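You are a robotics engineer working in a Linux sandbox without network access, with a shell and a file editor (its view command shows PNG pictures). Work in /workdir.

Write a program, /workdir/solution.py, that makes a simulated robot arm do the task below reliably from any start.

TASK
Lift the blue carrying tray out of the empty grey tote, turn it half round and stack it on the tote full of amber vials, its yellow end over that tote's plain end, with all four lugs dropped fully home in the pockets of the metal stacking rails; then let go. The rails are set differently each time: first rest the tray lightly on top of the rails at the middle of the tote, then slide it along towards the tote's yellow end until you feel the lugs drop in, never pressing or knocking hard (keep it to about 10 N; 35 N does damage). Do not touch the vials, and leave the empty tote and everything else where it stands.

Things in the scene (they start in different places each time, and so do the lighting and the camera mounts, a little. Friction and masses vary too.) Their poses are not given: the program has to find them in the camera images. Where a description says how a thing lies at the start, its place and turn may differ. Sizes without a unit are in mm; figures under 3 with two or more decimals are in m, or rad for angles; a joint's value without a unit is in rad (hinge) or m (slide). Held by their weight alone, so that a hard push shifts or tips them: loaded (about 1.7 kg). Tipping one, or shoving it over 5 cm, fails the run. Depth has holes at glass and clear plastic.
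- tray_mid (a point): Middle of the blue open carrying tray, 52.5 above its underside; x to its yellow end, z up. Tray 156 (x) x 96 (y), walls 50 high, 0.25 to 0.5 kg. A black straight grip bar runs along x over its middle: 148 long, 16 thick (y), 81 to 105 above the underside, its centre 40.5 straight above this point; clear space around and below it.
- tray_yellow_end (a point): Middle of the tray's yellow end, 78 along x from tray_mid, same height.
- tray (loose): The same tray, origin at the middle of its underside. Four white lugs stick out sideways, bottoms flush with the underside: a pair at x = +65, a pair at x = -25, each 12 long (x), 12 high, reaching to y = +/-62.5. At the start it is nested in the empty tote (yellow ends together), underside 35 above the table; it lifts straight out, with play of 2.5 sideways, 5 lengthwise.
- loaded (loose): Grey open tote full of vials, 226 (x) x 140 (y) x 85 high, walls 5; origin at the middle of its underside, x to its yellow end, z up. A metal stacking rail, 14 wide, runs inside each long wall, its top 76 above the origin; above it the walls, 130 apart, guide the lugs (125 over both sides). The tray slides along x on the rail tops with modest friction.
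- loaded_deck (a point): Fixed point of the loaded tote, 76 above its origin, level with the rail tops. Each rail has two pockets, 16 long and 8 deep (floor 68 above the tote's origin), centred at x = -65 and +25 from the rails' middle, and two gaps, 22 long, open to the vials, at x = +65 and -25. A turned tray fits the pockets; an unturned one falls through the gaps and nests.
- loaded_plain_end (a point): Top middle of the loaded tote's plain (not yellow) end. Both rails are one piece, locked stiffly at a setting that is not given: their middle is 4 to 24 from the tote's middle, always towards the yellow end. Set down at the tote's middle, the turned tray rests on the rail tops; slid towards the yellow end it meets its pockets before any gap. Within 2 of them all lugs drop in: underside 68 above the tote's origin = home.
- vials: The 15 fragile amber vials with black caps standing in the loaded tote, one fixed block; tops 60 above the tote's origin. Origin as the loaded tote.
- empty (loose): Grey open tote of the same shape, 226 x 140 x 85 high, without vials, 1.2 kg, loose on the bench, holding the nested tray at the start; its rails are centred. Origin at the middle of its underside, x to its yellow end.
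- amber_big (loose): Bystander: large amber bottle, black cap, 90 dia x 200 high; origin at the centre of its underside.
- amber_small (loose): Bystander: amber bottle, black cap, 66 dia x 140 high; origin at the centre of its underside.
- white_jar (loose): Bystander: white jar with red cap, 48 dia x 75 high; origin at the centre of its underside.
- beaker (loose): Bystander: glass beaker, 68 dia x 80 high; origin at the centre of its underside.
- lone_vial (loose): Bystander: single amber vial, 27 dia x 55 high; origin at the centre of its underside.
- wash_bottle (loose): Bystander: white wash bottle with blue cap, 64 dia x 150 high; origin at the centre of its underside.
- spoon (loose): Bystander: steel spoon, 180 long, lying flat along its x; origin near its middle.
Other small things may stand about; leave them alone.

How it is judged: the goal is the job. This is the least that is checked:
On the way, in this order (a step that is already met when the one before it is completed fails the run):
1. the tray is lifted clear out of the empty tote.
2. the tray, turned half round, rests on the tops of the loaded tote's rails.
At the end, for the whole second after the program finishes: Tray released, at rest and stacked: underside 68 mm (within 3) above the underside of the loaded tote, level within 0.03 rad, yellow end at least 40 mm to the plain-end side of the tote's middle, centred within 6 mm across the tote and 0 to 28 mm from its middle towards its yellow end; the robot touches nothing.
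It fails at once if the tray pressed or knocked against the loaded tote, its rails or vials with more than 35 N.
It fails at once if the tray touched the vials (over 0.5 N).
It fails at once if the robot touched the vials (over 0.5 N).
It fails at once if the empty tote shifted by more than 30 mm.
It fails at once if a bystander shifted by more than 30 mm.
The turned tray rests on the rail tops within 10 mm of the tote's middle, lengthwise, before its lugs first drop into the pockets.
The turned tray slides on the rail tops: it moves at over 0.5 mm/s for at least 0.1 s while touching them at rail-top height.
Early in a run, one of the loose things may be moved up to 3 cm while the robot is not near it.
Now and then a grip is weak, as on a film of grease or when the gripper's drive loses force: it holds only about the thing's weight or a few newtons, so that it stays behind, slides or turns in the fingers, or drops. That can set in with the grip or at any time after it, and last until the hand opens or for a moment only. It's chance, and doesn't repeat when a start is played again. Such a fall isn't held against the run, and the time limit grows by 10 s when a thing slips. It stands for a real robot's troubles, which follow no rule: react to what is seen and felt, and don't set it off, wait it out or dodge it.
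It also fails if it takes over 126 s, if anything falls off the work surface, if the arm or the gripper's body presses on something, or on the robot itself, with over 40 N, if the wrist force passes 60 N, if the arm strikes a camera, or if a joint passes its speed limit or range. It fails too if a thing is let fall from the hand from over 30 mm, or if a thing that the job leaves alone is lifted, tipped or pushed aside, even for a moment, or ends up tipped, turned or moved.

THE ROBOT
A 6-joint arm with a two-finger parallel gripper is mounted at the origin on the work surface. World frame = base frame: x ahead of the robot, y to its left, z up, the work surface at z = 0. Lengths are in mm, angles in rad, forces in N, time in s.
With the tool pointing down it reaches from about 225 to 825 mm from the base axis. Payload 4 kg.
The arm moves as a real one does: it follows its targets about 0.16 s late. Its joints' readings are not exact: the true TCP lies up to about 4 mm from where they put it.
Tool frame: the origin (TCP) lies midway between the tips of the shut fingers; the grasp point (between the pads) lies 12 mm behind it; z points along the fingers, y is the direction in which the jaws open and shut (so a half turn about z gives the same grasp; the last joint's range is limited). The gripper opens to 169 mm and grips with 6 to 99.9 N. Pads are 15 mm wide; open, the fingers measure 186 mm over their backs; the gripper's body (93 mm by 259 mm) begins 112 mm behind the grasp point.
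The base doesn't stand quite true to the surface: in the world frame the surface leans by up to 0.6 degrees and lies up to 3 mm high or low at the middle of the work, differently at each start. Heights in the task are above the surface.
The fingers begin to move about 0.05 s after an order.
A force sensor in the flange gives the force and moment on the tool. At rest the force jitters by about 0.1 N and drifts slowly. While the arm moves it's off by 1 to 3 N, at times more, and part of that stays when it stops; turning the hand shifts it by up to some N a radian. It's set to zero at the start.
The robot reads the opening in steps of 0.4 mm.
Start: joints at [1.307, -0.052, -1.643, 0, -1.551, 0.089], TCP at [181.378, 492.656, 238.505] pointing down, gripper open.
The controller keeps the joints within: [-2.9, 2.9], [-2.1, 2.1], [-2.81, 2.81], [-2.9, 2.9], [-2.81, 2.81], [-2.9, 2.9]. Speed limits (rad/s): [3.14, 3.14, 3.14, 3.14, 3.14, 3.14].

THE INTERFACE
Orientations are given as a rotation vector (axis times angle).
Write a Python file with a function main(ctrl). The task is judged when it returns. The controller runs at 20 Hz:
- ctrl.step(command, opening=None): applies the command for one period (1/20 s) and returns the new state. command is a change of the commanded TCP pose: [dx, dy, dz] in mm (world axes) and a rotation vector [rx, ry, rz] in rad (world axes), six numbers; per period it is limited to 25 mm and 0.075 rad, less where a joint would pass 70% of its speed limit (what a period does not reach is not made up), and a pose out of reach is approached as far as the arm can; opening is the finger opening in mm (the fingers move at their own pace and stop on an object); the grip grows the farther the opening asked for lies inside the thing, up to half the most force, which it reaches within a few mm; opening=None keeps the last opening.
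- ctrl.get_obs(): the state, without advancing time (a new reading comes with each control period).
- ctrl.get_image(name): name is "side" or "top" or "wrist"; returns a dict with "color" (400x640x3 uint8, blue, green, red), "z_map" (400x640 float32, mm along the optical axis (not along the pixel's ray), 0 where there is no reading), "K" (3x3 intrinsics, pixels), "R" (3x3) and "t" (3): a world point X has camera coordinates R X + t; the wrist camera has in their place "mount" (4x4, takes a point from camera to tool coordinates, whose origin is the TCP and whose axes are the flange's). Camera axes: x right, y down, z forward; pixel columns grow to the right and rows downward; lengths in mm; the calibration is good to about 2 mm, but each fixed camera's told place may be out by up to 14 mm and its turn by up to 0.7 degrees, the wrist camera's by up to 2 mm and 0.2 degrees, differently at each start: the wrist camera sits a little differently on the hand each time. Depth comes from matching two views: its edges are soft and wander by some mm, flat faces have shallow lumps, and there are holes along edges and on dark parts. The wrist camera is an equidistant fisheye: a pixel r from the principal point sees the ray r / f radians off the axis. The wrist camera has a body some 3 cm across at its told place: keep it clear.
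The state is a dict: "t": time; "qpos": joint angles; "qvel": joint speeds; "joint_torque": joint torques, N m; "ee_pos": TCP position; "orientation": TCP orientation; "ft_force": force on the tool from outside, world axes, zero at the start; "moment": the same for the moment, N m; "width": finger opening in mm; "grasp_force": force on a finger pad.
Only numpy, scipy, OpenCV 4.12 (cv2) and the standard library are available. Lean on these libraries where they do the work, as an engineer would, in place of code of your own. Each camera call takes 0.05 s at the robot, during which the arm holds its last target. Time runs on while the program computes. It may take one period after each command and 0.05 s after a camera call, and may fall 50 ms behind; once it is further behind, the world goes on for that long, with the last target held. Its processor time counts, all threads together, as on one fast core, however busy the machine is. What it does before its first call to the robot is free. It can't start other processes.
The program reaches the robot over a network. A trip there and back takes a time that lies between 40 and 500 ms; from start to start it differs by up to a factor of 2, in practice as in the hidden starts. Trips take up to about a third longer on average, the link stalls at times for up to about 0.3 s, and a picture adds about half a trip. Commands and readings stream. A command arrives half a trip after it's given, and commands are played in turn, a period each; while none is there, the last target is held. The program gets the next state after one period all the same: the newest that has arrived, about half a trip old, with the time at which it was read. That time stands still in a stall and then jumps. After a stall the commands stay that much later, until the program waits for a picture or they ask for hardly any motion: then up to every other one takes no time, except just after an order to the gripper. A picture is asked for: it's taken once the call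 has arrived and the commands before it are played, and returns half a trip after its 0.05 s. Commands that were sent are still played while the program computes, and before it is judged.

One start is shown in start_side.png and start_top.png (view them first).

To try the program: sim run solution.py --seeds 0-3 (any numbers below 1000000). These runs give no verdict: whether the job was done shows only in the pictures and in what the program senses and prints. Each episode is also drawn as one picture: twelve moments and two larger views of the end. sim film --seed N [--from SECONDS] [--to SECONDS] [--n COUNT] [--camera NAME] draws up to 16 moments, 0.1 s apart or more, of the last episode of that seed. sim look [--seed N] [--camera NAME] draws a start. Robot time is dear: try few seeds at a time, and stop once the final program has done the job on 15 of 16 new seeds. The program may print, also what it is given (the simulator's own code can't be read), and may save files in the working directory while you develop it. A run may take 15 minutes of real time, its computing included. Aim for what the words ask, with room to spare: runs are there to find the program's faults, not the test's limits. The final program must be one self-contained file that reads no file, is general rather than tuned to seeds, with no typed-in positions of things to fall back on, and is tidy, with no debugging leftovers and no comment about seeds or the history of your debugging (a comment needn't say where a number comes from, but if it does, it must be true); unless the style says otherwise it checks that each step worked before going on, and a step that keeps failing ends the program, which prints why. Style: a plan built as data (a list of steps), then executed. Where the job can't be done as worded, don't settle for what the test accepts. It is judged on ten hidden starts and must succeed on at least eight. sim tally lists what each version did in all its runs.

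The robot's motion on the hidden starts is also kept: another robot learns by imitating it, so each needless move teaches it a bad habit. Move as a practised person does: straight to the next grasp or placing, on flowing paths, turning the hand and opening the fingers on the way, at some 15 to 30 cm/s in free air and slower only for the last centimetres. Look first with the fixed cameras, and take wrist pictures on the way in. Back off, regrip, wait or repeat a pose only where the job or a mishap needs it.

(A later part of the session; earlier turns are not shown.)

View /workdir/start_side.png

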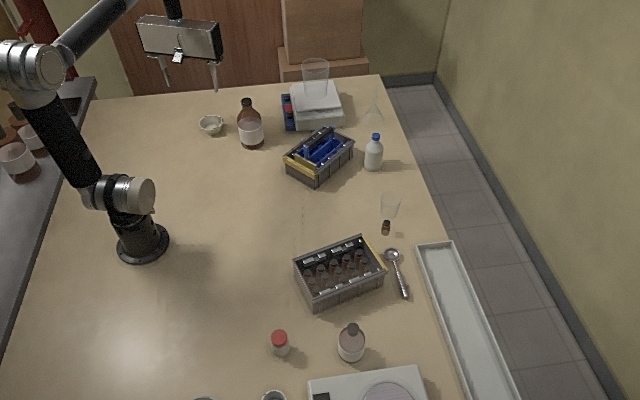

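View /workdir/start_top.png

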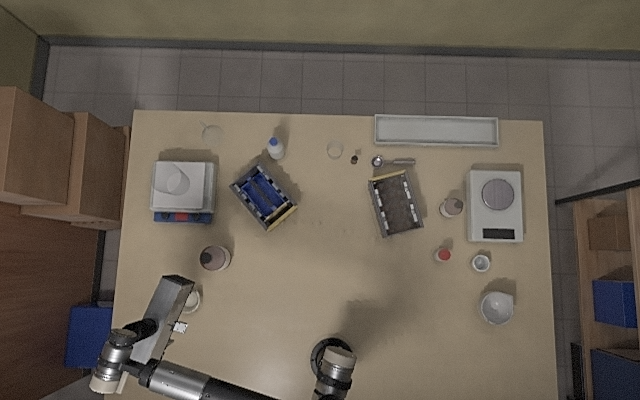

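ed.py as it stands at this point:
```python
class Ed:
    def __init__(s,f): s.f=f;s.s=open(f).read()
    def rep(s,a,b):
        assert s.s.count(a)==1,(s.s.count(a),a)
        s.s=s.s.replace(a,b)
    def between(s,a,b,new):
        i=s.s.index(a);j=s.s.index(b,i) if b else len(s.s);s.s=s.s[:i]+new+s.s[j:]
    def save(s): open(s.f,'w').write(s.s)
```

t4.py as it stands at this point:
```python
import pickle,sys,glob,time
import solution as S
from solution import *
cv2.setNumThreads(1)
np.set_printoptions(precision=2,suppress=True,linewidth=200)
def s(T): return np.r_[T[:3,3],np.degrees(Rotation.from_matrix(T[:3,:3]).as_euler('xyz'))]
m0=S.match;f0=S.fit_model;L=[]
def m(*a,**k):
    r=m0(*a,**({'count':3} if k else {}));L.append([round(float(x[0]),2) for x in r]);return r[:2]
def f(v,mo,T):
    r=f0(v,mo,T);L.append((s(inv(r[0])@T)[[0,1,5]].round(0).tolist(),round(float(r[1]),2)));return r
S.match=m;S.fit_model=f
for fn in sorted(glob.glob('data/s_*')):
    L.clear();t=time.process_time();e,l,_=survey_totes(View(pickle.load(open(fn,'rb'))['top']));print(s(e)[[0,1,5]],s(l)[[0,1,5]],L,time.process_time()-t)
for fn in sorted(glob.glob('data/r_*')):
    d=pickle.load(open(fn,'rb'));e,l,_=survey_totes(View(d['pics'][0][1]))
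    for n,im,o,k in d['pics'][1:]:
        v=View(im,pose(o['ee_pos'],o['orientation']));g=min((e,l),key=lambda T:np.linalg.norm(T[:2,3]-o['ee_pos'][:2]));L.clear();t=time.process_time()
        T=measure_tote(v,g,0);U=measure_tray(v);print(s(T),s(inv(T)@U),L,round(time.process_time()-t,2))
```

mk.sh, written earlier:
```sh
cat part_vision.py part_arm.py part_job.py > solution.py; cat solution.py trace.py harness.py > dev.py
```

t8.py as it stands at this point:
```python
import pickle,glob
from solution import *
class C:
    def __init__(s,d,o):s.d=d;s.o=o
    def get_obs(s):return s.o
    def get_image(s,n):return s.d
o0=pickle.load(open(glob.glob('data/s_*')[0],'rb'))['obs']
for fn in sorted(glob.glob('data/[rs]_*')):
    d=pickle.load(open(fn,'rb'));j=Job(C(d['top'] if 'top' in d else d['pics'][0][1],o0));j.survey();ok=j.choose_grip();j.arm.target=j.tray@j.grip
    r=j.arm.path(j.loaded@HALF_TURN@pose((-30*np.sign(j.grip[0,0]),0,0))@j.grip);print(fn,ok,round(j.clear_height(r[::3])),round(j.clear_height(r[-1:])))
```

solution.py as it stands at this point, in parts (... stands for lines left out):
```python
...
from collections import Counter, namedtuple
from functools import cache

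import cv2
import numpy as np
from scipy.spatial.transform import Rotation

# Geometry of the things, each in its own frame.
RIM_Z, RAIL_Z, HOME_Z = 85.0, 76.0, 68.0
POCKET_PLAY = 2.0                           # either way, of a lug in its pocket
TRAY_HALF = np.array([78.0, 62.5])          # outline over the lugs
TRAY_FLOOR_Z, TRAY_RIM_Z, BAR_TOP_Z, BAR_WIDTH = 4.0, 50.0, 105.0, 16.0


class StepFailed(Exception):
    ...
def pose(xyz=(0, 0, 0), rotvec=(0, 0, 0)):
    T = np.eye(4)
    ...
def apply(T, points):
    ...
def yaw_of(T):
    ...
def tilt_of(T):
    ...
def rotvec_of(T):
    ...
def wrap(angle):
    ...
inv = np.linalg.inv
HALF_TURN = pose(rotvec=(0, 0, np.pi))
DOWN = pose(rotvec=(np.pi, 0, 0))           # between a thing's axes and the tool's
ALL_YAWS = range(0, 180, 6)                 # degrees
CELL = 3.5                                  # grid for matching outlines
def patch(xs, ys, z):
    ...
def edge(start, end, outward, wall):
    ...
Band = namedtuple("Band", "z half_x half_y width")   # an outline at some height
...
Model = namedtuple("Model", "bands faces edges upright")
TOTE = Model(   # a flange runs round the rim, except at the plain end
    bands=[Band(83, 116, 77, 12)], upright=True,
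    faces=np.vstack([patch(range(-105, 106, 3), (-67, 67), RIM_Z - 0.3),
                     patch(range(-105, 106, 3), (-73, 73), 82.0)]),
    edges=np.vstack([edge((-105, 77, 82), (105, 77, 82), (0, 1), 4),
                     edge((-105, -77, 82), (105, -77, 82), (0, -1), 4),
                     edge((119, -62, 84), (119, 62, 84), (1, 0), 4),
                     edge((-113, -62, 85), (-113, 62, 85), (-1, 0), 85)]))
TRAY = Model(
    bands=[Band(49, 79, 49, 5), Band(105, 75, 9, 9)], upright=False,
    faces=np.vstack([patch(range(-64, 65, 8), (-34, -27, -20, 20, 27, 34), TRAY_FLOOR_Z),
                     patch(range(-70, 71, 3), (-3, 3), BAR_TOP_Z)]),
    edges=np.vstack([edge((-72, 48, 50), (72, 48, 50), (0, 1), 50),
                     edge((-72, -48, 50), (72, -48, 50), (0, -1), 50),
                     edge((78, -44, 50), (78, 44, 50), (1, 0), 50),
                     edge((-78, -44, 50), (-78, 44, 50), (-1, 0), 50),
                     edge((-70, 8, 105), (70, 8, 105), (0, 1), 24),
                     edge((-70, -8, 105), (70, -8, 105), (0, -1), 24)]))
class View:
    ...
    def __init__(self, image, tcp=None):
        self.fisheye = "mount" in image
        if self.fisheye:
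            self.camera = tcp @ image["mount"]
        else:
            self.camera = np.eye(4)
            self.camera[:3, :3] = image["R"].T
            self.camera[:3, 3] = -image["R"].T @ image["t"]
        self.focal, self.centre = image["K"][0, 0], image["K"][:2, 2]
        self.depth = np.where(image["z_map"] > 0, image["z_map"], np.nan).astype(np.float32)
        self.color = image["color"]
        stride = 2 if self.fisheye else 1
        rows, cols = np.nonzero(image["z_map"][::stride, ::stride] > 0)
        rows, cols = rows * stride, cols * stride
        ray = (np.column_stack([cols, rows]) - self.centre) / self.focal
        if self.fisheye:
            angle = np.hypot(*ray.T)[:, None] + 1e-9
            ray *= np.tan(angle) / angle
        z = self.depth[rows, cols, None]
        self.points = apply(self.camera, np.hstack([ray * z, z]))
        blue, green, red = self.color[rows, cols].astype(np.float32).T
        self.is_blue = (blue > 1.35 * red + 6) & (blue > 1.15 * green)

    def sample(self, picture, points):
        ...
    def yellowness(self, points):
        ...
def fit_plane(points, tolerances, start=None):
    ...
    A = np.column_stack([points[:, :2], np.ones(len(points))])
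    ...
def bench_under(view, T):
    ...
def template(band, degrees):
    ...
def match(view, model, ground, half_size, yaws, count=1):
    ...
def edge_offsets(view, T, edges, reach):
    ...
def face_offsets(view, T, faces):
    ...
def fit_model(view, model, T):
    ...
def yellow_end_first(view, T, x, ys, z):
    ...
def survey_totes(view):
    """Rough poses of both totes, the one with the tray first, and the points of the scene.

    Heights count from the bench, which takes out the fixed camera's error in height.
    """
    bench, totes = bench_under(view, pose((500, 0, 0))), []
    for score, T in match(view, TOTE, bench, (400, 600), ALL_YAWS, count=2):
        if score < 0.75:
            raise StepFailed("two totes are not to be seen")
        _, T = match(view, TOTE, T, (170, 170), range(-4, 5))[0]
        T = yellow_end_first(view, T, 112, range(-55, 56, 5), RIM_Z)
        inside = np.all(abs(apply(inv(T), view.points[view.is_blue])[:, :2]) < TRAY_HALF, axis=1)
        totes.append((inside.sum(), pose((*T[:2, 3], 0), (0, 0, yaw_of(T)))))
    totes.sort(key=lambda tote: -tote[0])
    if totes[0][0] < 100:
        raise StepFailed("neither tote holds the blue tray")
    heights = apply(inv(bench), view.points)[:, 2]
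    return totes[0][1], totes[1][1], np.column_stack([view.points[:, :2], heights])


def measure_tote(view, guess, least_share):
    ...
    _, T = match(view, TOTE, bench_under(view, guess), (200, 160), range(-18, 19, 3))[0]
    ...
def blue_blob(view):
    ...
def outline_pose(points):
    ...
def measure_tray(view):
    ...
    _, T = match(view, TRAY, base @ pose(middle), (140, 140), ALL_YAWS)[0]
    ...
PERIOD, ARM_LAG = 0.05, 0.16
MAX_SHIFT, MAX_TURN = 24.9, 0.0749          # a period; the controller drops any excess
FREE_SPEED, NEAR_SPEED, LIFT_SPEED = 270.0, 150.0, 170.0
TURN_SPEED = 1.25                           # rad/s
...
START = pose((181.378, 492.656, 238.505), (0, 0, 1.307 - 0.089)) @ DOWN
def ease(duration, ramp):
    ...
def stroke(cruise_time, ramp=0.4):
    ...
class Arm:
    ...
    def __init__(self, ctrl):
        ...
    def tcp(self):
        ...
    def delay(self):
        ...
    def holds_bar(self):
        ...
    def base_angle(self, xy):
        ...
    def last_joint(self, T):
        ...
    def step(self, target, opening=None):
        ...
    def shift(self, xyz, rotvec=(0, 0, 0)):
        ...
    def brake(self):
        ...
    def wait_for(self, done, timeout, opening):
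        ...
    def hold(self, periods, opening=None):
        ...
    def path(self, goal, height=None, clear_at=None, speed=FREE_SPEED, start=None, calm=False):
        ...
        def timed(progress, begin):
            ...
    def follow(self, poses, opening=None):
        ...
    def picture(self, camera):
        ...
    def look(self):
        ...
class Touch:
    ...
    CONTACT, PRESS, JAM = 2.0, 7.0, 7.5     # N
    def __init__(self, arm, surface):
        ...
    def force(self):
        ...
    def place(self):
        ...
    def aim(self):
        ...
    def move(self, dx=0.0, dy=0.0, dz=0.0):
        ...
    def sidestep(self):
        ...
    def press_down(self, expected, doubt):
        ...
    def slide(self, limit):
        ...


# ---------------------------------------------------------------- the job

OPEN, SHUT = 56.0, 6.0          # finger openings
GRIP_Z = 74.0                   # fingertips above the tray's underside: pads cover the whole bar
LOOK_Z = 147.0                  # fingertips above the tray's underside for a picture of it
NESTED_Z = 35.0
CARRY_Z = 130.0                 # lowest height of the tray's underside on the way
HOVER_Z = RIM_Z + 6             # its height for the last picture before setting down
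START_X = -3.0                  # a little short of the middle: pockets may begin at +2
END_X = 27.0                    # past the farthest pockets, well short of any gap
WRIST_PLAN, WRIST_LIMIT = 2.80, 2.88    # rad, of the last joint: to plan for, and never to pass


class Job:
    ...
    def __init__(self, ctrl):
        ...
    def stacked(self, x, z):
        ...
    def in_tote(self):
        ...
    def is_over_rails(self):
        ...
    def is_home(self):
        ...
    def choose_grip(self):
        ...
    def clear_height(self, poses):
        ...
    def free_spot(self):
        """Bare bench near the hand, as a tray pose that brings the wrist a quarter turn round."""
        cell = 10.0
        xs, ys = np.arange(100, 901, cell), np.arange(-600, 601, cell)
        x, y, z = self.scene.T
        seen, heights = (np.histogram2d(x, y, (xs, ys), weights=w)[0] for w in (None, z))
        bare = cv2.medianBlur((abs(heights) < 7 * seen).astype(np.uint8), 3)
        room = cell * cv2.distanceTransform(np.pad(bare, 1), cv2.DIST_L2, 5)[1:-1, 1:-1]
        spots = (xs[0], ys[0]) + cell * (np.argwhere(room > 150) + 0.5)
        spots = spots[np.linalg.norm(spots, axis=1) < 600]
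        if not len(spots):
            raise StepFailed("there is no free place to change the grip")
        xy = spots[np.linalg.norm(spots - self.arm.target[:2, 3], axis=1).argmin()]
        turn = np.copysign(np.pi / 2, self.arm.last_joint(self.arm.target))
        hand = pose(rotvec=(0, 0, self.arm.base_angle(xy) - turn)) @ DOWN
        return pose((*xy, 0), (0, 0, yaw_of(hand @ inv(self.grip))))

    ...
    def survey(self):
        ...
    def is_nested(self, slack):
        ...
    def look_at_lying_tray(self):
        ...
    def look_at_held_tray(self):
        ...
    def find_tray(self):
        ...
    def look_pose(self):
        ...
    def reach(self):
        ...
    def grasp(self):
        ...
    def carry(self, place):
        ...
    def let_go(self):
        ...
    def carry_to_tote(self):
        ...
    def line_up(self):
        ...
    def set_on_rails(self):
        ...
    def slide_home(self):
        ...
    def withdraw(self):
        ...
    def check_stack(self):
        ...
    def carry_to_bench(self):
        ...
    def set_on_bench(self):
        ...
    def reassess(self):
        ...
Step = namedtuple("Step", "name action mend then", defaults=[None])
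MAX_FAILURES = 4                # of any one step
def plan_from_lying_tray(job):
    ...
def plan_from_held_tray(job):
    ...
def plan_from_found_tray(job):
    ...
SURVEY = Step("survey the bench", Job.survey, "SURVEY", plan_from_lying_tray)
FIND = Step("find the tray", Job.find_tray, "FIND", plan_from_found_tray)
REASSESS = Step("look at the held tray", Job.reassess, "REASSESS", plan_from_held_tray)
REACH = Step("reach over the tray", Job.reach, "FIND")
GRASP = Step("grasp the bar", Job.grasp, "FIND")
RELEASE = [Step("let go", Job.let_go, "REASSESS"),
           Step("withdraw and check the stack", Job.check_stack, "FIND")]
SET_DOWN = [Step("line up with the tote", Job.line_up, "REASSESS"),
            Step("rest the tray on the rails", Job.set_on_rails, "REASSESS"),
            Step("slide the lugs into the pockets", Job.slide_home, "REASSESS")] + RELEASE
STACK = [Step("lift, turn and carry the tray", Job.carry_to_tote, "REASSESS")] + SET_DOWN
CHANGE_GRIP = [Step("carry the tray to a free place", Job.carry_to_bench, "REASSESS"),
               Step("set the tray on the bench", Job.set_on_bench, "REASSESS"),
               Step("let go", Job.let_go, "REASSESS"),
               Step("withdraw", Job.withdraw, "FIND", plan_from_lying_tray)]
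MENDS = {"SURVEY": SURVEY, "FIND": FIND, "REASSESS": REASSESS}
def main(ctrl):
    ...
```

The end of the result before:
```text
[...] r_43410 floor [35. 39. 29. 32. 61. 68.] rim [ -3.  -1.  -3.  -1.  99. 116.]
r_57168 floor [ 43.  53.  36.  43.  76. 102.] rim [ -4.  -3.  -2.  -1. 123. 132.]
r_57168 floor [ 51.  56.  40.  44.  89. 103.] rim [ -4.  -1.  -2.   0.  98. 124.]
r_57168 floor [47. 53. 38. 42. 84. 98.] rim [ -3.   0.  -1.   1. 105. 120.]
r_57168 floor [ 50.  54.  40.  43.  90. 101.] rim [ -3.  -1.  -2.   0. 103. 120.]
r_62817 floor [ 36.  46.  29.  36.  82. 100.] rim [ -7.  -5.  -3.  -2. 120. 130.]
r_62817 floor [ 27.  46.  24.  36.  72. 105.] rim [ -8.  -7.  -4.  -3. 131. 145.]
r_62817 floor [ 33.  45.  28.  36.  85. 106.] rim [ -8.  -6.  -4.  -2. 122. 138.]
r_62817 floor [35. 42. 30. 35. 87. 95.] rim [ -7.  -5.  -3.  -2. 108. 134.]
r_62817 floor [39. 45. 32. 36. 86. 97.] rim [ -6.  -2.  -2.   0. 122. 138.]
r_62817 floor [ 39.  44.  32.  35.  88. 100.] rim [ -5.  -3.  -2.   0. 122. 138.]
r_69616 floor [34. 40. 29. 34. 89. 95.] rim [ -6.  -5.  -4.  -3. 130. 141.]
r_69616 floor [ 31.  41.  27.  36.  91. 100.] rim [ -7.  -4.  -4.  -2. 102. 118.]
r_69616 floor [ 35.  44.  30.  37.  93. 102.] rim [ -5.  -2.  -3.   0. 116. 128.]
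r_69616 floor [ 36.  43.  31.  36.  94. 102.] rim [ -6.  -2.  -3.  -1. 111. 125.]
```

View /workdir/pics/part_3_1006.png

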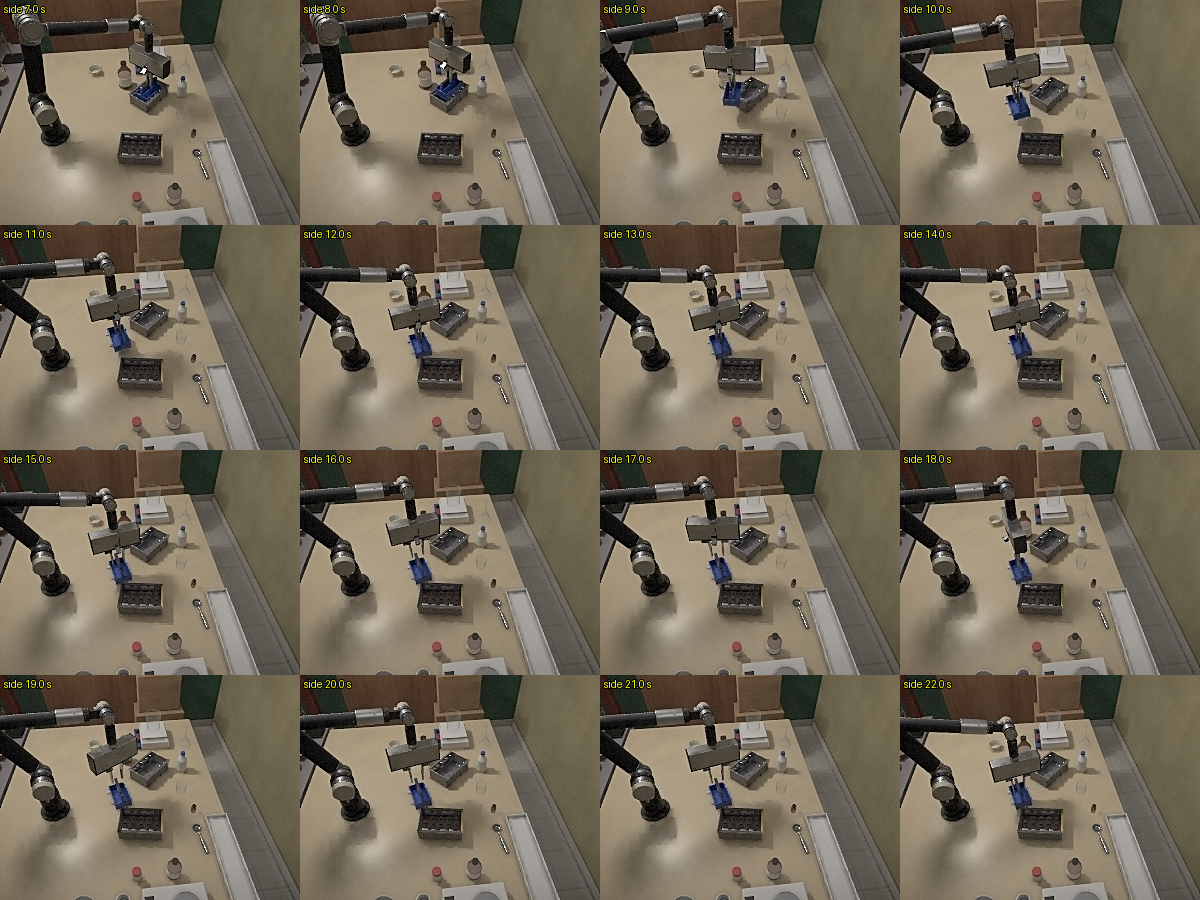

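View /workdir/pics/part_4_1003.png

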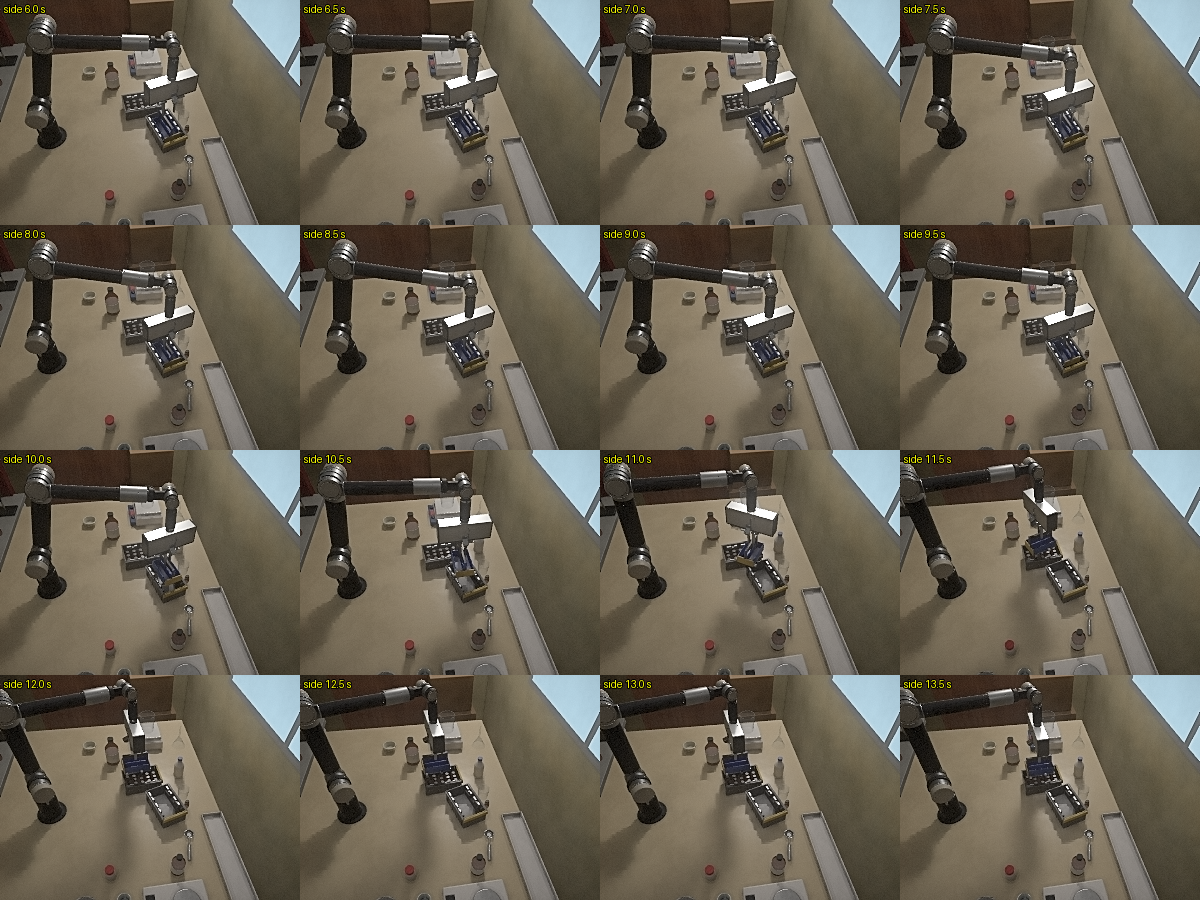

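```bash
cd /workdir; python - <<'E'
from ed import Ed
e=Ed('part_vision.py')
e.rep("self.is_blue = (blue > 1.35 * red + 6) & (blue > 1.15 * green)","self.is_blue = blue - np.maximum(red, green) > 11    # a difference, as glare adds white")
e.rep("score < 0.75","score < 0.7")
e.between("        inside = np.all(abs(apply(inv(T), view.points[view.is_blue])","    heights = ",'''        x, y, z = abs(apply(inv(T), view.points)).T
        on_bar = abs(z - NESTED_Z - BAR_TOP_Z) < 20
        on_tray = (x < TRAY_HALF[0]) & (y < 40) & (on_bar | view.is_blue)
        totes.append((on_tray.sum(), pose((*T[:2, 3], 0), (0, 0, yaw_of(T)))))
    totes.sort(key=lambda tote: -tote[0])
    if totes[0][0] < 50:
        raise StepFailed("neither tote holds the blue tray")
''')
e.rep("RIM_Z, RAIL_Z, HOME_Z = 85.0, 76.0, 68.0","RIM_Z, RAIL_Z, HOME_Z, NESTED_Z = 85.0, 76.0, 68.0, 35.0")
e.save()
e=Ed('part_job.py')
e.rep("NESTED_Z = 35.0\n","")
e.between("        spots = (xs[0], ys[0])","        turn = np.copysign",'''        spots, room = (xs[0], ys[0]) + cell * (np.argwhere(room > 140) + 0.5), room[room > 140]
        cost = np.linalg.norm(spots - self.arm.target[:2, 3], axis=1)
        cost += 8 * np.maximum(0, 190 - room)
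        cost[abs(np.linalg.norm(spots, axis=1) - 450) > 150] = np.inf
        if not np.isfinite(cost).any():
            raise StepFailed("there is no free place to change the grip")
        xy = spots[cost.argmin()]
''')
e.save()
E
sh mk.sh; python t4.py 2>&1 | awk 'NR<=12'; sed -i 's/print(fn,ok,/print(fn,ok,j.free_spot()[:2,3],/' t8.py; python t8.py | head -8
(sed '/^def main/,$d' solution.py; cat <<'E'
def main(ctrl):
    v=View(ctrl.get_image('top'));b=bench_under(v,pose((500,0,0)));sc=[round(float(s),2) for s,_ in match(v,TOTE,b,(400,600),ALL_YAWS,count=3)]
    out=[]
    for T in survey_totes(v)[:2]:
        T=bench_under(v,T);x,y,z=abs(apply(inv(T),v.points)).T;m=(x<78)&(y<40)
        out.append((round(np.degrees(yaw_of(T))),int((m&(abs(z-140)<20)).sum()),int((m&v.is_blue).sum()),[round(float(v.yellowness(apply(U,patch([112],range(-55,56,5),85)))),2) for U in (T,T@HALF_TURN)]))
    print('RES',sc,out)
E
) > sv.py; sim run sv.py --seeds 2001-2016 | grep RES; sim run solution.py --seeds 1001
```

```text
[528. 112. 116.] [ 510.49 -280.      3.  ] [[0.99, 0.9, 0.52], [1.0], [0.96]] 0.674858469
[ 587.5  -178.49  128.  ] [590.99 150.49 -14.  ] [[1.03, 0.96, 0.46], [1.07], [1.0]] 0.621486237
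[427.43 320.73  75.  ] [ 559.48 -248.49   15.  ] [[0.96, 0.95, 0.34], [0.98], [1.02]] 0.5627855940000002
[ 496.5  -66.5 -144. ] [474.42 280.16 -18.  ] [[0.96, 0.92, 0.48], [0.97], [0.91]] 0.5572478280000004
[ 437.    314.98 -150.  ] [ 559.86 -227.51   -8.  ] [[0.99, 0.96, 0.49], [0.97], [1.02]] 0.5576545419999999
[ 615.33 -214.58   74.  ] [451.  297.5 -15. ] [[0.97, 0.94, 0.52], [1.04], [1.04]] 0.584011302
[ 451.  -192.5 -158. ] [570.  185.5  12. ] [[1.03, 0.99, 0.55], [1.03], [0.96]] 0.5655399469999995
[612.92 140.05   3.92  -0.11  -0.29 -10.68] [ 1.44 -0.12 34.82  0.14 -0.09 -0.02] [[0.98], ([3.0, 0.0, -1.0], 0.67), [1.84], ([-0.0, 0.0, -1.0], 0.75)] 0.38
[ 464.67 -351.06    4.53   -0.08   -0.52    0.35] [  31.95    8.86  160.59   -0.21   -0.33 -178.24] [[0.61], ([1.0, 1.0, 2.0], 0.53), [1.6], ([1.0, -2.0, -2.0], 0.58)] 0.18
[ 464.51 -351.89    6.04   -0.23   -0.59    0.64] [ -2.92   0.66  89.48  -0.12  -0.17 179.67] [[0.74], ([1.0, -2.0, -2.0], 0.72), [1.86], ([2.0, -0.0, -0.0], 0.6)] 0.18
[ 464.82 -351.94    6.3    -0.22   -0.6     0.56] [  3.45   0.26  67.82  -0.1    0.04 179.85] [[0.85], ([0.0, 2.0, 1.0], 0.69), [1.85], ([2.0, 2.0, -0.0], 0.83)] 0.18
Traceback (most recent call last):
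data/r_10856.pkl True [375. -85.] 165 165
data/r_22900.pkl True [355.  25.] 130 130
data/r_27875.pkl True [345. 205.] 130 130
data/r_28593.pkl True [595.  65.] 130 130
data/r_43410.pkl True [335.   5.] 130 130
data/r_57168.pkl True [335. -85.] 130 130
data/r_62817.pkl False [355. -35.] 130 130
data/r_69616.pkl True [385.  15.] 155 155
    RES [0.98, 0.98, 0.4] [(-147, 118, 633, [0.24, 0.06]), (16, 0, 0, [0.26, 0.05])]
    RES [1.02, 0.99, 0.38] [(90, 118, 669, [0.28, 0.05]), (-11, 0, 0, [0.31, 0.05])]
    RES [1.02, 0.92, 0.42] [(-64, 139, 632, [0.27, 0.06]), (18, 0, 0, [0.26, 0.05])]
    RES [1.03, 0.94, 0.46] [(74, 102, 591, [0.28, 0.08]), (6, 0, 0, [0.26, 0.09])]
    RES [1.0, 0.97, 0.43] [(69, 122, 577, [0.28, 0.03]), (14, 0, 0, [0.25, 0.09])]
    RES [0.98, 0.95, 0.5] [(-128, 128, 681, [0.26, 0.06]), (-4, 0, 0, [0.25, 0.08])]
    RES [1.0, 0.92, 0.44] [(-30, 107, 617, [0.29, 0.04]), (6, 0, 0, [0.27, 0.07])]
    RES [1.02, 1.01, 0.45] [(-151, 132, 640, [0.26, 0.06]), (-18, 0, 0, [0.27, 0.07])]
    RES [0.97, 0.94, 0.37] [(-146, 114, 580, [0.27, 0.07]), (-2, 0, 0, [0.27, 0.04])]
    RES [0.91, 0.84, 0.38] [(15, 117, 606, [0.29, 0.04]), (-9, 0, 0, [0.24, 0.1])]
    RES [1.01, 0.98, 0.5] [(-4, 120, 656, [0.28, 0.1]), (-10, 0, 0, [0.27, 0.09])]
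    RES [1.0, 0.96, 0.49] [(-174, 125, 584, [0.28, 0.06]), (-7, 0, 0, [0.27, 0.05])]
    RES [0.97, 0.93, 0.52] [(3, 85, 679, [0.28, 0.05]), (15, 0, 0, [0.29, 0.07])]
    RES [1.02, 0.98, 0.53] [(-27, 95, 510, [0.26, 0.09]), (2, 0, 0, [0.24, 0.08])]
    RES [1.02, 0.92, 0.44] [(-64, 128, 643, [0.29, 0.05]), (16, 0, 0, [0.27, 0.08])]
    RES [0.97, 0.91, 0.5] [(16, 100, 616, [0.27, 0.04]), (-3, 0, 0, [0.26, 0.07])]
seed 1001: ran (36.86 s, 0.6 s of it while the program computed)
  peaks (forces smoothed over 0.04 s; joint_speed as a share of its limit): {'wrist_N': 4.52, 'joint_speed': 0.24}
  printed:
    'lift, turn and carry the tray' failed: the tray slipped out of the fingers.
    Tray stacked: 8.3 along, -0.5 across, underside 67.8 mm up.
seed 1001 drawn, picture: /workdir/pics/film_70_1001.png
1 run
```

```bash
cd /workdir; md5sum solution.py; sim run solution.py --seeds 3001-3008 | grep -v drawn
```

```text
4a3cd9ba505a59f65218b310daccccf7  solution.py
seed 3001: ran (37.82 s, 0.49 s of it while the program computed)
  peaks (forces smoothed over 0.04 s; joint_speed as a share of its limit): {'wrist_N': 4.21, 'joint_speed': 0.2}
  printed:
    Tray stacked: 21.0 along, -0.4 across, underside 68.0 mm up.
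seed 3002: ran (40.57 s, 0.51 s of it while the program computed)
  peaks (forces smoothed over 0.04 s; joint_speed as a share of its limit): {'wrist_N': 5.35, 'joint_speed': 0.41}
  printed:
    Tray stacked: 24.1 along, -0.1 across, underside 67.8 mm up.
seed 3003: ran (37.48 s, 0.53 s of it while the program computed)
  peaks (forces smoothed over 0.04 s; joint_speed as a share of its limit): {'wrist_N': 4.23, 'joint_speed': 0.27}
  printed:
    Tray stacked: 17.7 along, 0.4 across, underside 68.0 mm up.
seed 3004: ran (32.63 s, 0.52 s of it while the program computed)
  peaks (forces smoothed over 0.04 s; joint_speed as a share of its limit): {'wrist_N': 5.35, 'joint_speed': 0.32}
  printed:
    Tray stacked: 16.6 along, 0.7 across, underside 68.0 mm up.
seed 3005: ran (29.94 s, 0.51 s of it while the program computed)
  peaks (forces smoothed over 0.04 s; joint_speed as a share of its limit): {'wrist_N': 5.0, 'joint_speed': 0.32}
  printed:
    Tray stacked: 8.6 along, -0.8 across, underside 67.9 mm up.
seed 3006: ran (55.96 s, 0.65 s of it while the program computed)
  peaks (forces smoothed over 0.04 s; joint_speed as a share of its limit): {'wrist_N': 5.55, 'joint_speed': 0.52}
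  printed:
    Tray stacked: 15.8 along, -0.5 across, underside 68.1 mm up.
seed 3007: ran (35.87 s, 0.58 s of it while the program computed)
  peaks (forces smoothed over 0.04 s; joint_speed as a share of its limit): {'wrist_N': 4.49, 'joint_speed': 0.36}
  printed:
    'lift, turn and carry the tray' failed: the tray slipped out of the fingers.
    Tray stacked: 12.0 along, 0.3 across, underside 67.8 mm up.
seed 3008: ran (35.94 s, 0.47 s of it while the program computed)
  peaks (forces smoothed over 0.04 s; joint_speed as a share of its limit): {'wrist_N': 5.25, 'joint_speed': 0.21}
  printed:
    Tray stacked: 9.7 along, 0.3 across, underside 68.2 mm up.
8 run
```

```bash
cd /workdir; sim run solution.py --seeds 3009-3016 | grep -v drawn; sim tally | tail -12; python - <<'E'
import cv2,glob,numpy as np
ims=[cv2.imread(sorted(glob.glob(f'/workdir/pics/film_*_{s}.png'))[-1]) for s in range(3001,3017)]
t=[np.vstack([np.hstack([cv2.resize(i[45:205,90:230],(240,274)),cv2.resize(i[450+45:450+205,990:1130],(240,274))]),i[760:980,60:540]]) for i in ims]
cv2.imwrite('/workdir/pics/v.png',np.vstack([np.hstack(t[k:k+4]) for k in range(0,16,4)]))
E
```

View /workdir/pics/v.png

```text
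seed 3009: ran (31.77 s, 0.53 s of it while the program computed)
  peaks (forces smoothed over 0.04 s; joint_speed as a share of its limit): {'wrist_N': 5.03, 'joint_speed': 0.23}
  printed:
    Tray stacked: 19.8 along, -0.3 across, underside 68.1 mm up.
seed 3010: ran (35.63 s, 0.53 s of it while the program computed)
  peaks (forces smoothed over 0.04 s; joint_speed as a share of its limit): {'wrist_N': 5.1, 'joint_speed': 0.17}
  printed:
    Tray stacked: 23.3 along, -0.1 across, underside 67.8 mm up.
seed 3011: ran (30.62 s, 0.53 s of it while the program computed)
  peaks (forces smoothed over 0.04 s; joint_speed as a share of its limit): {'wrist_N': 5.46, 'joint_speed': 0.29}
  printed:
    Tray stacked: 10.6 along, -0.1 across, underside 67.9 mm up.
seed 3012: ran (34.27 s, 0.54 s of it while the program computed)
  peaks (forces smoothed over 0.04 s; joint_speed as a share of its limit): {'wrist_N': 5.1, 'joint_speed': 0.25}
  printed:
    Tray stacked: 22.3 along, 0.2 across, underside 67.8 mm up.
seed 3013: ran (32.45 s, 0.53 s of it while the program computed)
  peaks (forces smoothed over 0.04 s; joint_speed as a share of its limit): {'wrist_N': 4.96, 'joint_speed': 0.43}
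  printed:
    Tray stacked: 16.8 along, -0.2 across, underside 68.0 mm up.
seed 3014: ran (27.47 s, 0.49 s of it while the program computed)
  peaks (forces smoothed over 0.04 s; joint_speed as a share of its limit): {'wrist_N': 4.26, 'joint_speed': 0.28}
  printed:
    Tray stacked: 3.2 along, -0.7 across, underside 68.2 mm up.
seed 3015: ran (51.16 s, 0.67 s of it while the program computed)
  peaks (forces smoothed over 0.04 s; joint_speed as a share of its limit): {'wrist_N': 4.93, 'joint_speed': 0.42}
  printed:
    Tray stacked: 22.3 along, -0.9 across, underside 68.1 mm up.
seed 3016: ran (39.97 s, 0.53 s of it while the program computed)
  peaks (forces smoothed over 0.04 s; joint_speed as a share of its limit): {'wrist_N': 4.27, 'joint_speed': 0.27}
  printed:
    Tray stacked: 21.1 along, -0.7 across, underside 68.2 mm up.
8 run
version 15, inj19.py: 1 runs, on seeds 19; peak wrist force 5 N, highest fall 0 mm, largest shift of a thing to be left alone 0 mm
version 16, cg.py: 1 runs, on seeds 17; peak wrist force 5 N, highest fall 0 mm, largest shift of a thing to be left alone 0 mm
version 17, cg.py: 1 runs, on seeds 17; peak wrist force 6 N, highest fall 0 mm, largest shift of a thing to be left alone 0 mm
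version 18, dev.py: 5 runs, on seeds 10-13,23; peak wrist force 6 N, highest fall 0 mm, largest shift of a thing to be left alone 0 mm
version 19, cg.py: 1 runs, on seeds 1; peak wrist force 6 N, highest fall 0 mm, largest shift of a thing to be left alone 0 mm
version 20, cg.py: 1 runs, on seeds 12; peak wrist force 16 N, highest fall 0 mm, largest shift of a thing to be left alone 1 mm
version 21, dev.py: 1 runs, on seeds 20; peak wrist force 5 N, highest fall 0 mm, largest shift of a thing to be left alone 0 mm
version 22, inj14.py: 1 runs, on seeds 14; peak wrist force 4 N, highest fall 34 mm, largest shift of a thing to be left alone 0 mm
version 23, solution.py: 8 runs, on seeds 1001-1008; peak wrist force 11 N, highest fall 0 mm, largest shift of a thing to be left alone 0 mm
version 24, probe0.py: 1 runs, on seeds 1001; peak wrist force 0 N, highest fall 0 mm, largest shift of a thing to be left alone 0 mm
version 25, sv.py: 16 runs, on seeds 2001-2016; peak wrist force 0 N, highest fall 0 mm, largest shift of a thing to be left alone 0 mm
version 26, solution.py as it stands: 17 runs, on seeds 1001,3001-3016; peak wrist force 6 N, highest fall 10 mm, largest shift of a thing to be left alone 0 mm
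```

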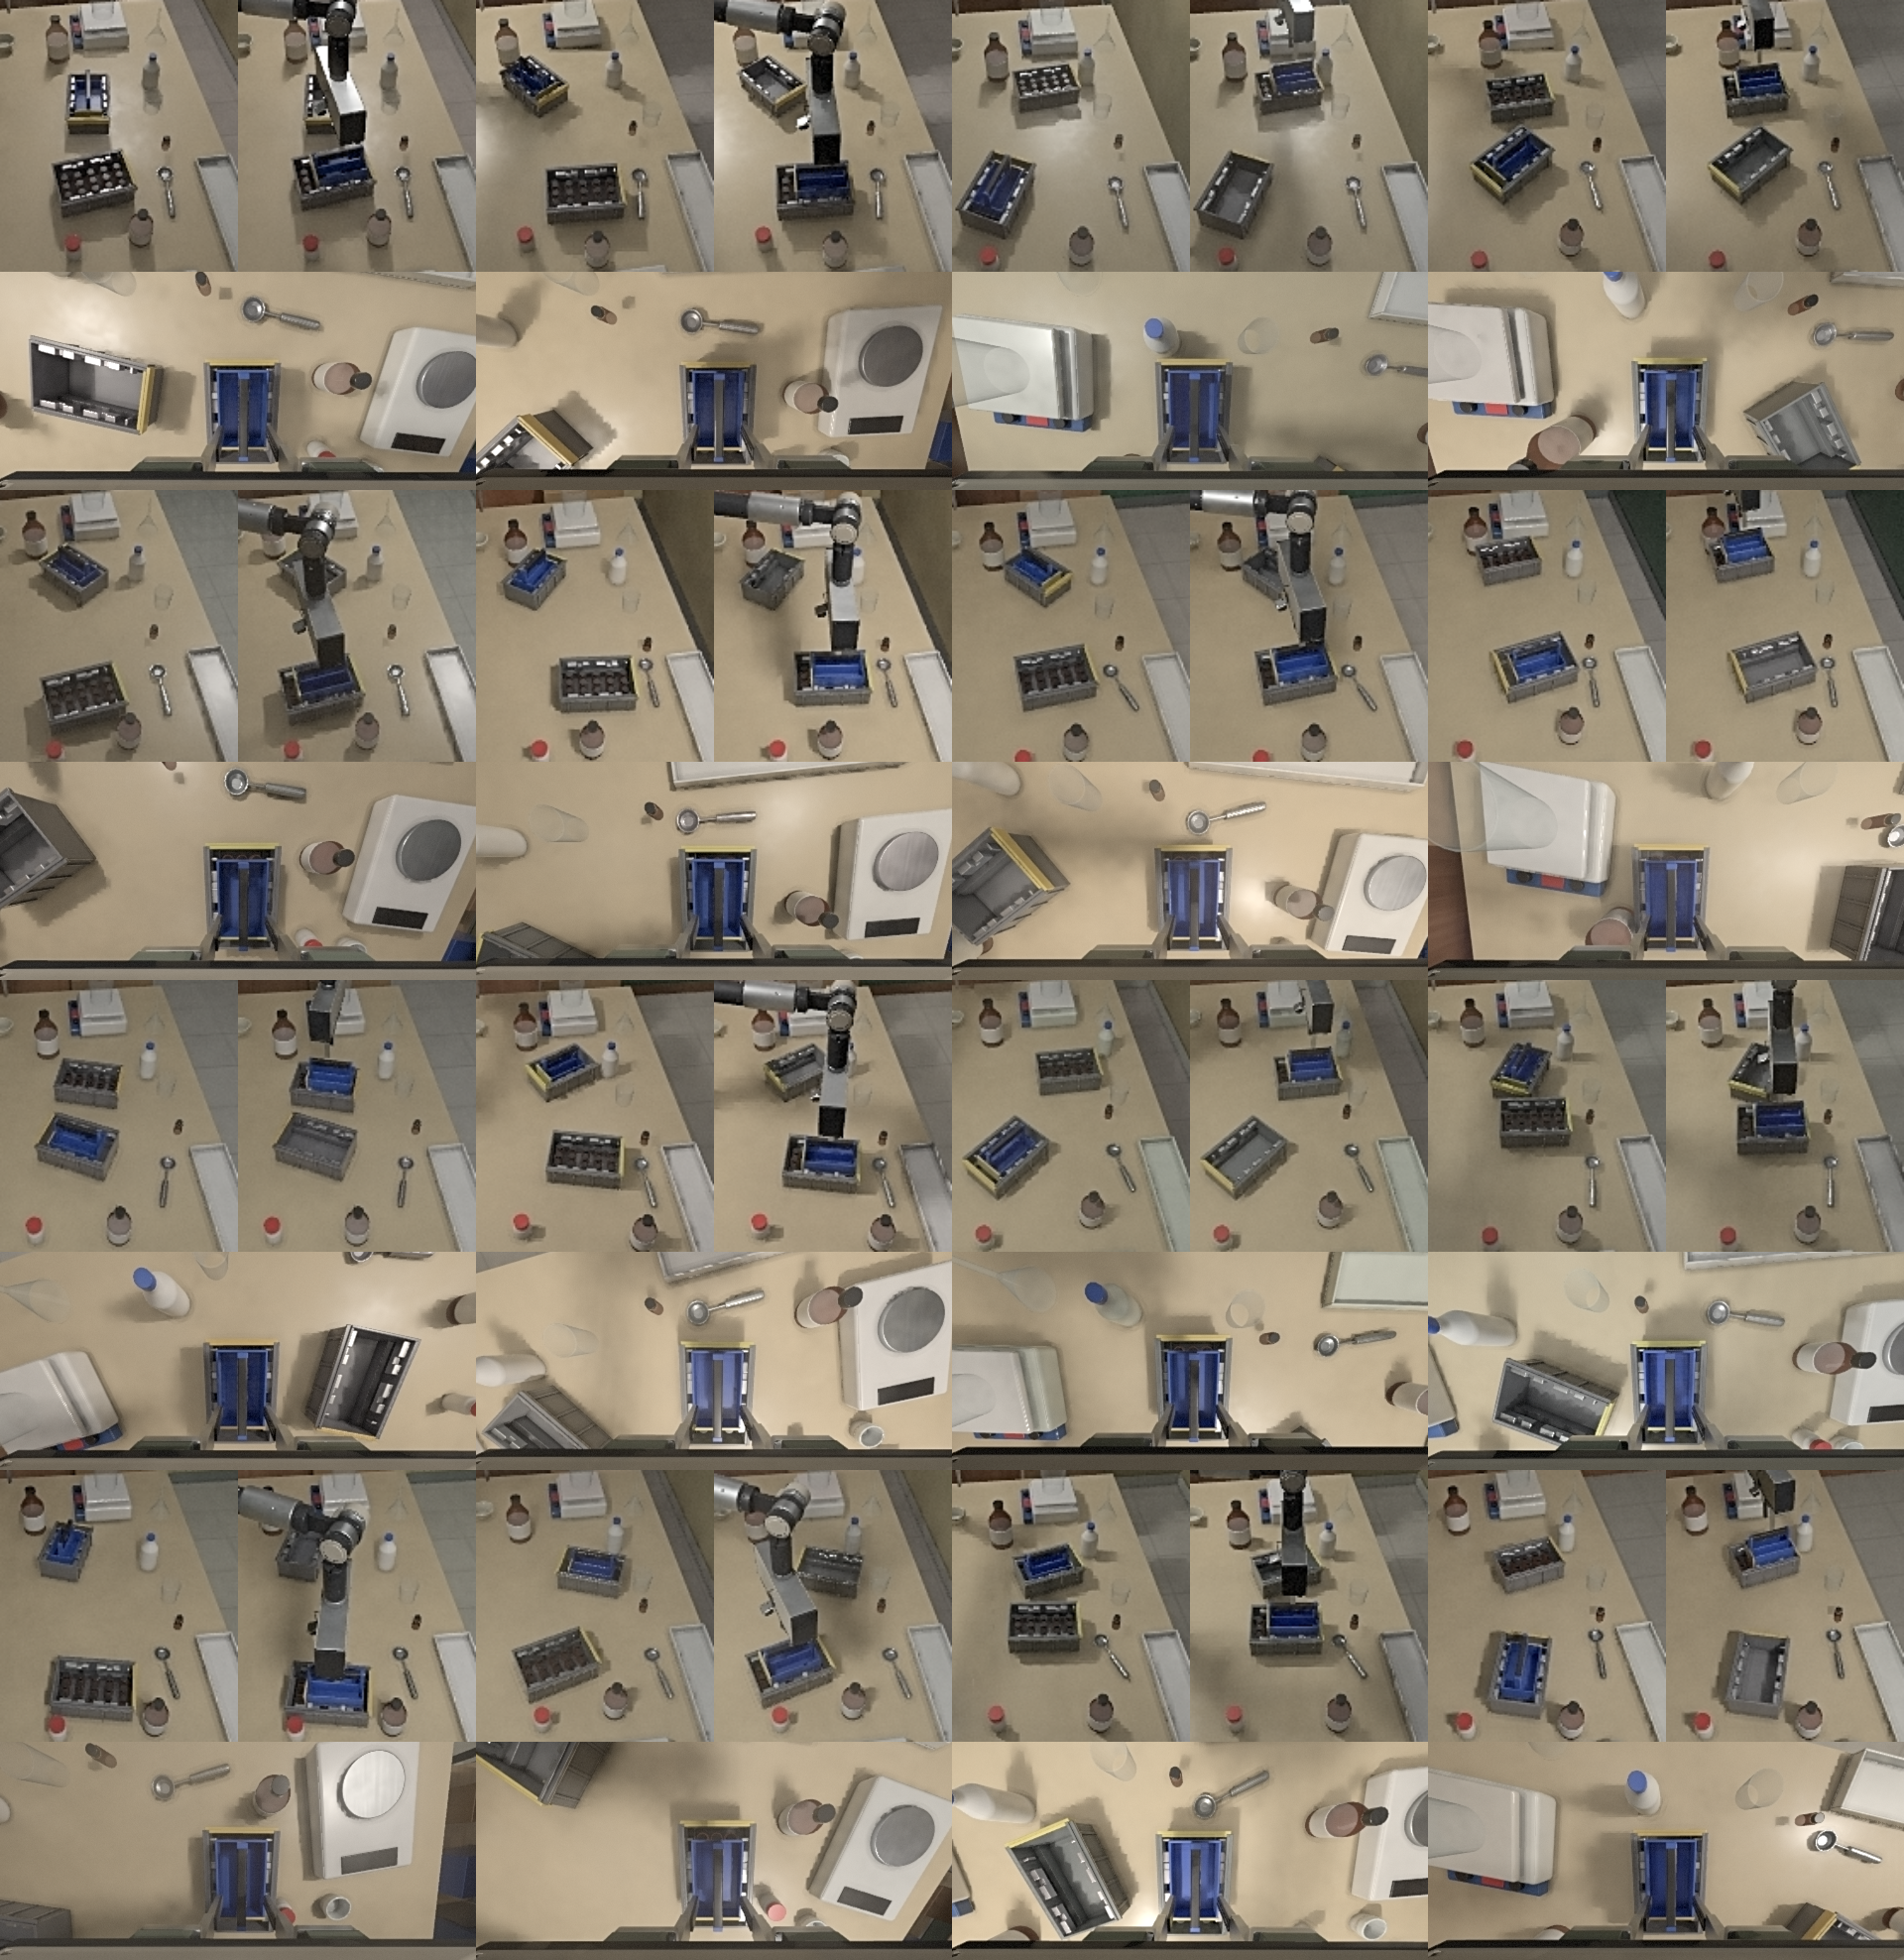

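```bash
cd /workdir; python - <<'E'
import cv2,glob,numpy as np
cv2.imwrite('/workdir/pics/v.png',np.vstack([cv2.imread(sorted(glob.glob(f'/workdir/pics/film_*_{s}.png'))[-1])[:450] for s in (3006,3015,3007)]))
E
md5sum solution.py; grep -n -i -e seed -e debug -e pickle -e "open(" solution.py; sim tally | head -15
```

View /workdir/pics/v.png

```text
4a3cd9ba505a59f65218b310daccccf7  solution.py
versions 1-14: 32 runs
version 15, inj19.py: 1 runs, on seeds 19; peak wrist force 5 N, highest fall 0 mm, largest shift of a thing to be left alone 0 mm
version 16, cg.py: 1 runs, on seeds 17; peak wrist force 5 N, highest fall 0 mm, largest shift of a thing to be left alone 0 mm
version 17, cg.py: 1 runs, on seeds 17; peak wrist force 6 N, highest fall 0 mm, largest shift of a thing to be left alone 0 mm
version 18, dev.py: 5 runs, on seeds 10-13,23; peak wrist force 6 N, highest fall 0 mm, largest shift of a thing to be left alone 0 mm
version 19, cg.py: 1 runs, on seeds 1; peak wrist force 6 N, highest fall 0 mm, largest shift of a thing to be left alone 0 mm
version 20, cg.py: 1 runs, on seeds 12; peak wrist force 16 N, highest fall 0 mm, largest shift of a thing to be left alone 1 mm
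version 21, dev.py: 1 runs, on seeds 20; peak wrist force 5 N, highest fall 0 mm, largest shift of a thing to be left alone 0 mm
version 22, inj14.py: 1 runs, on seeds 14; peak wrist force 4 N, highest fall 34 mm, largest shift of a thing to be left alone 0 mm
version 23, solution.py: 8 runs, on seeds 1001-1008; peak wrist force 11 N, highest fall 0 mm, largest shift of a thing to be left alone 0 mm
version 24, probe0.py: 1 runs, on seeds 1001; peak wrist force 0 N, highest fall 0 mm, largest shift of a thing to be left alone 0 mm
version 25, sv.py: 16 runs, on seeds 2001-2016; peak wrist force 0 N, highest fall 0 mm, largest shift of a thing to be left alone 0 mm
version 26, solution.py as it stands: 17 runs, on seeds 1001,3001-3016; peak wrist force 6 N, highest fall 10 mm, largest shift of a thing to be left alone 0 mm
```

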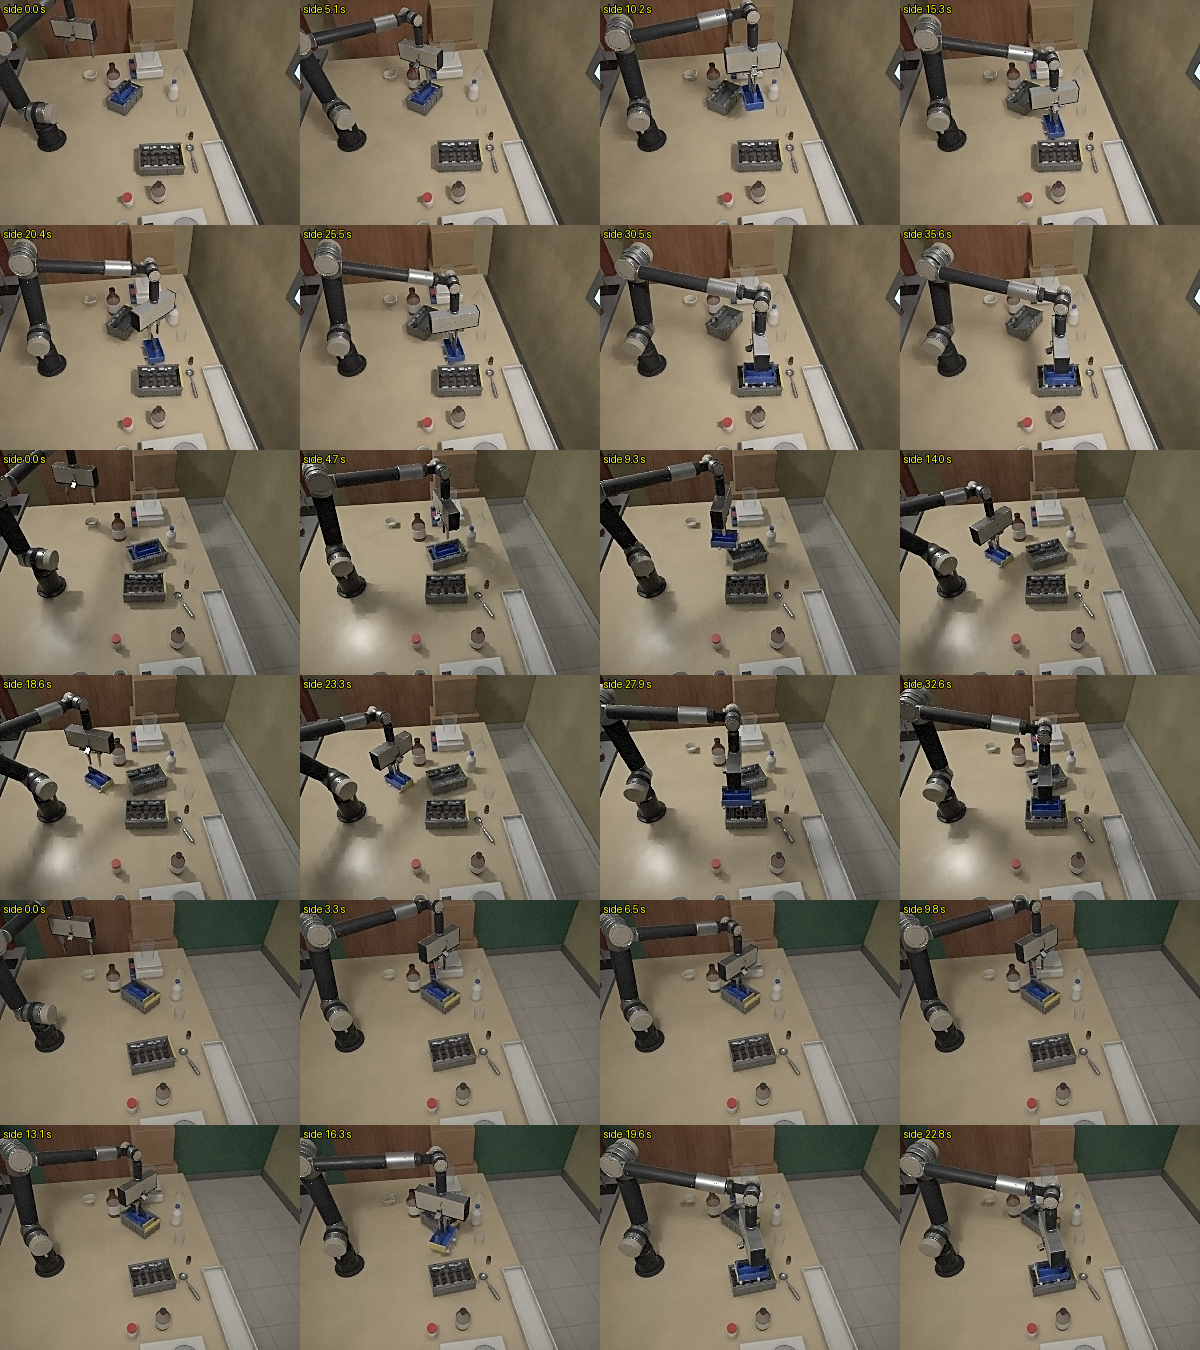

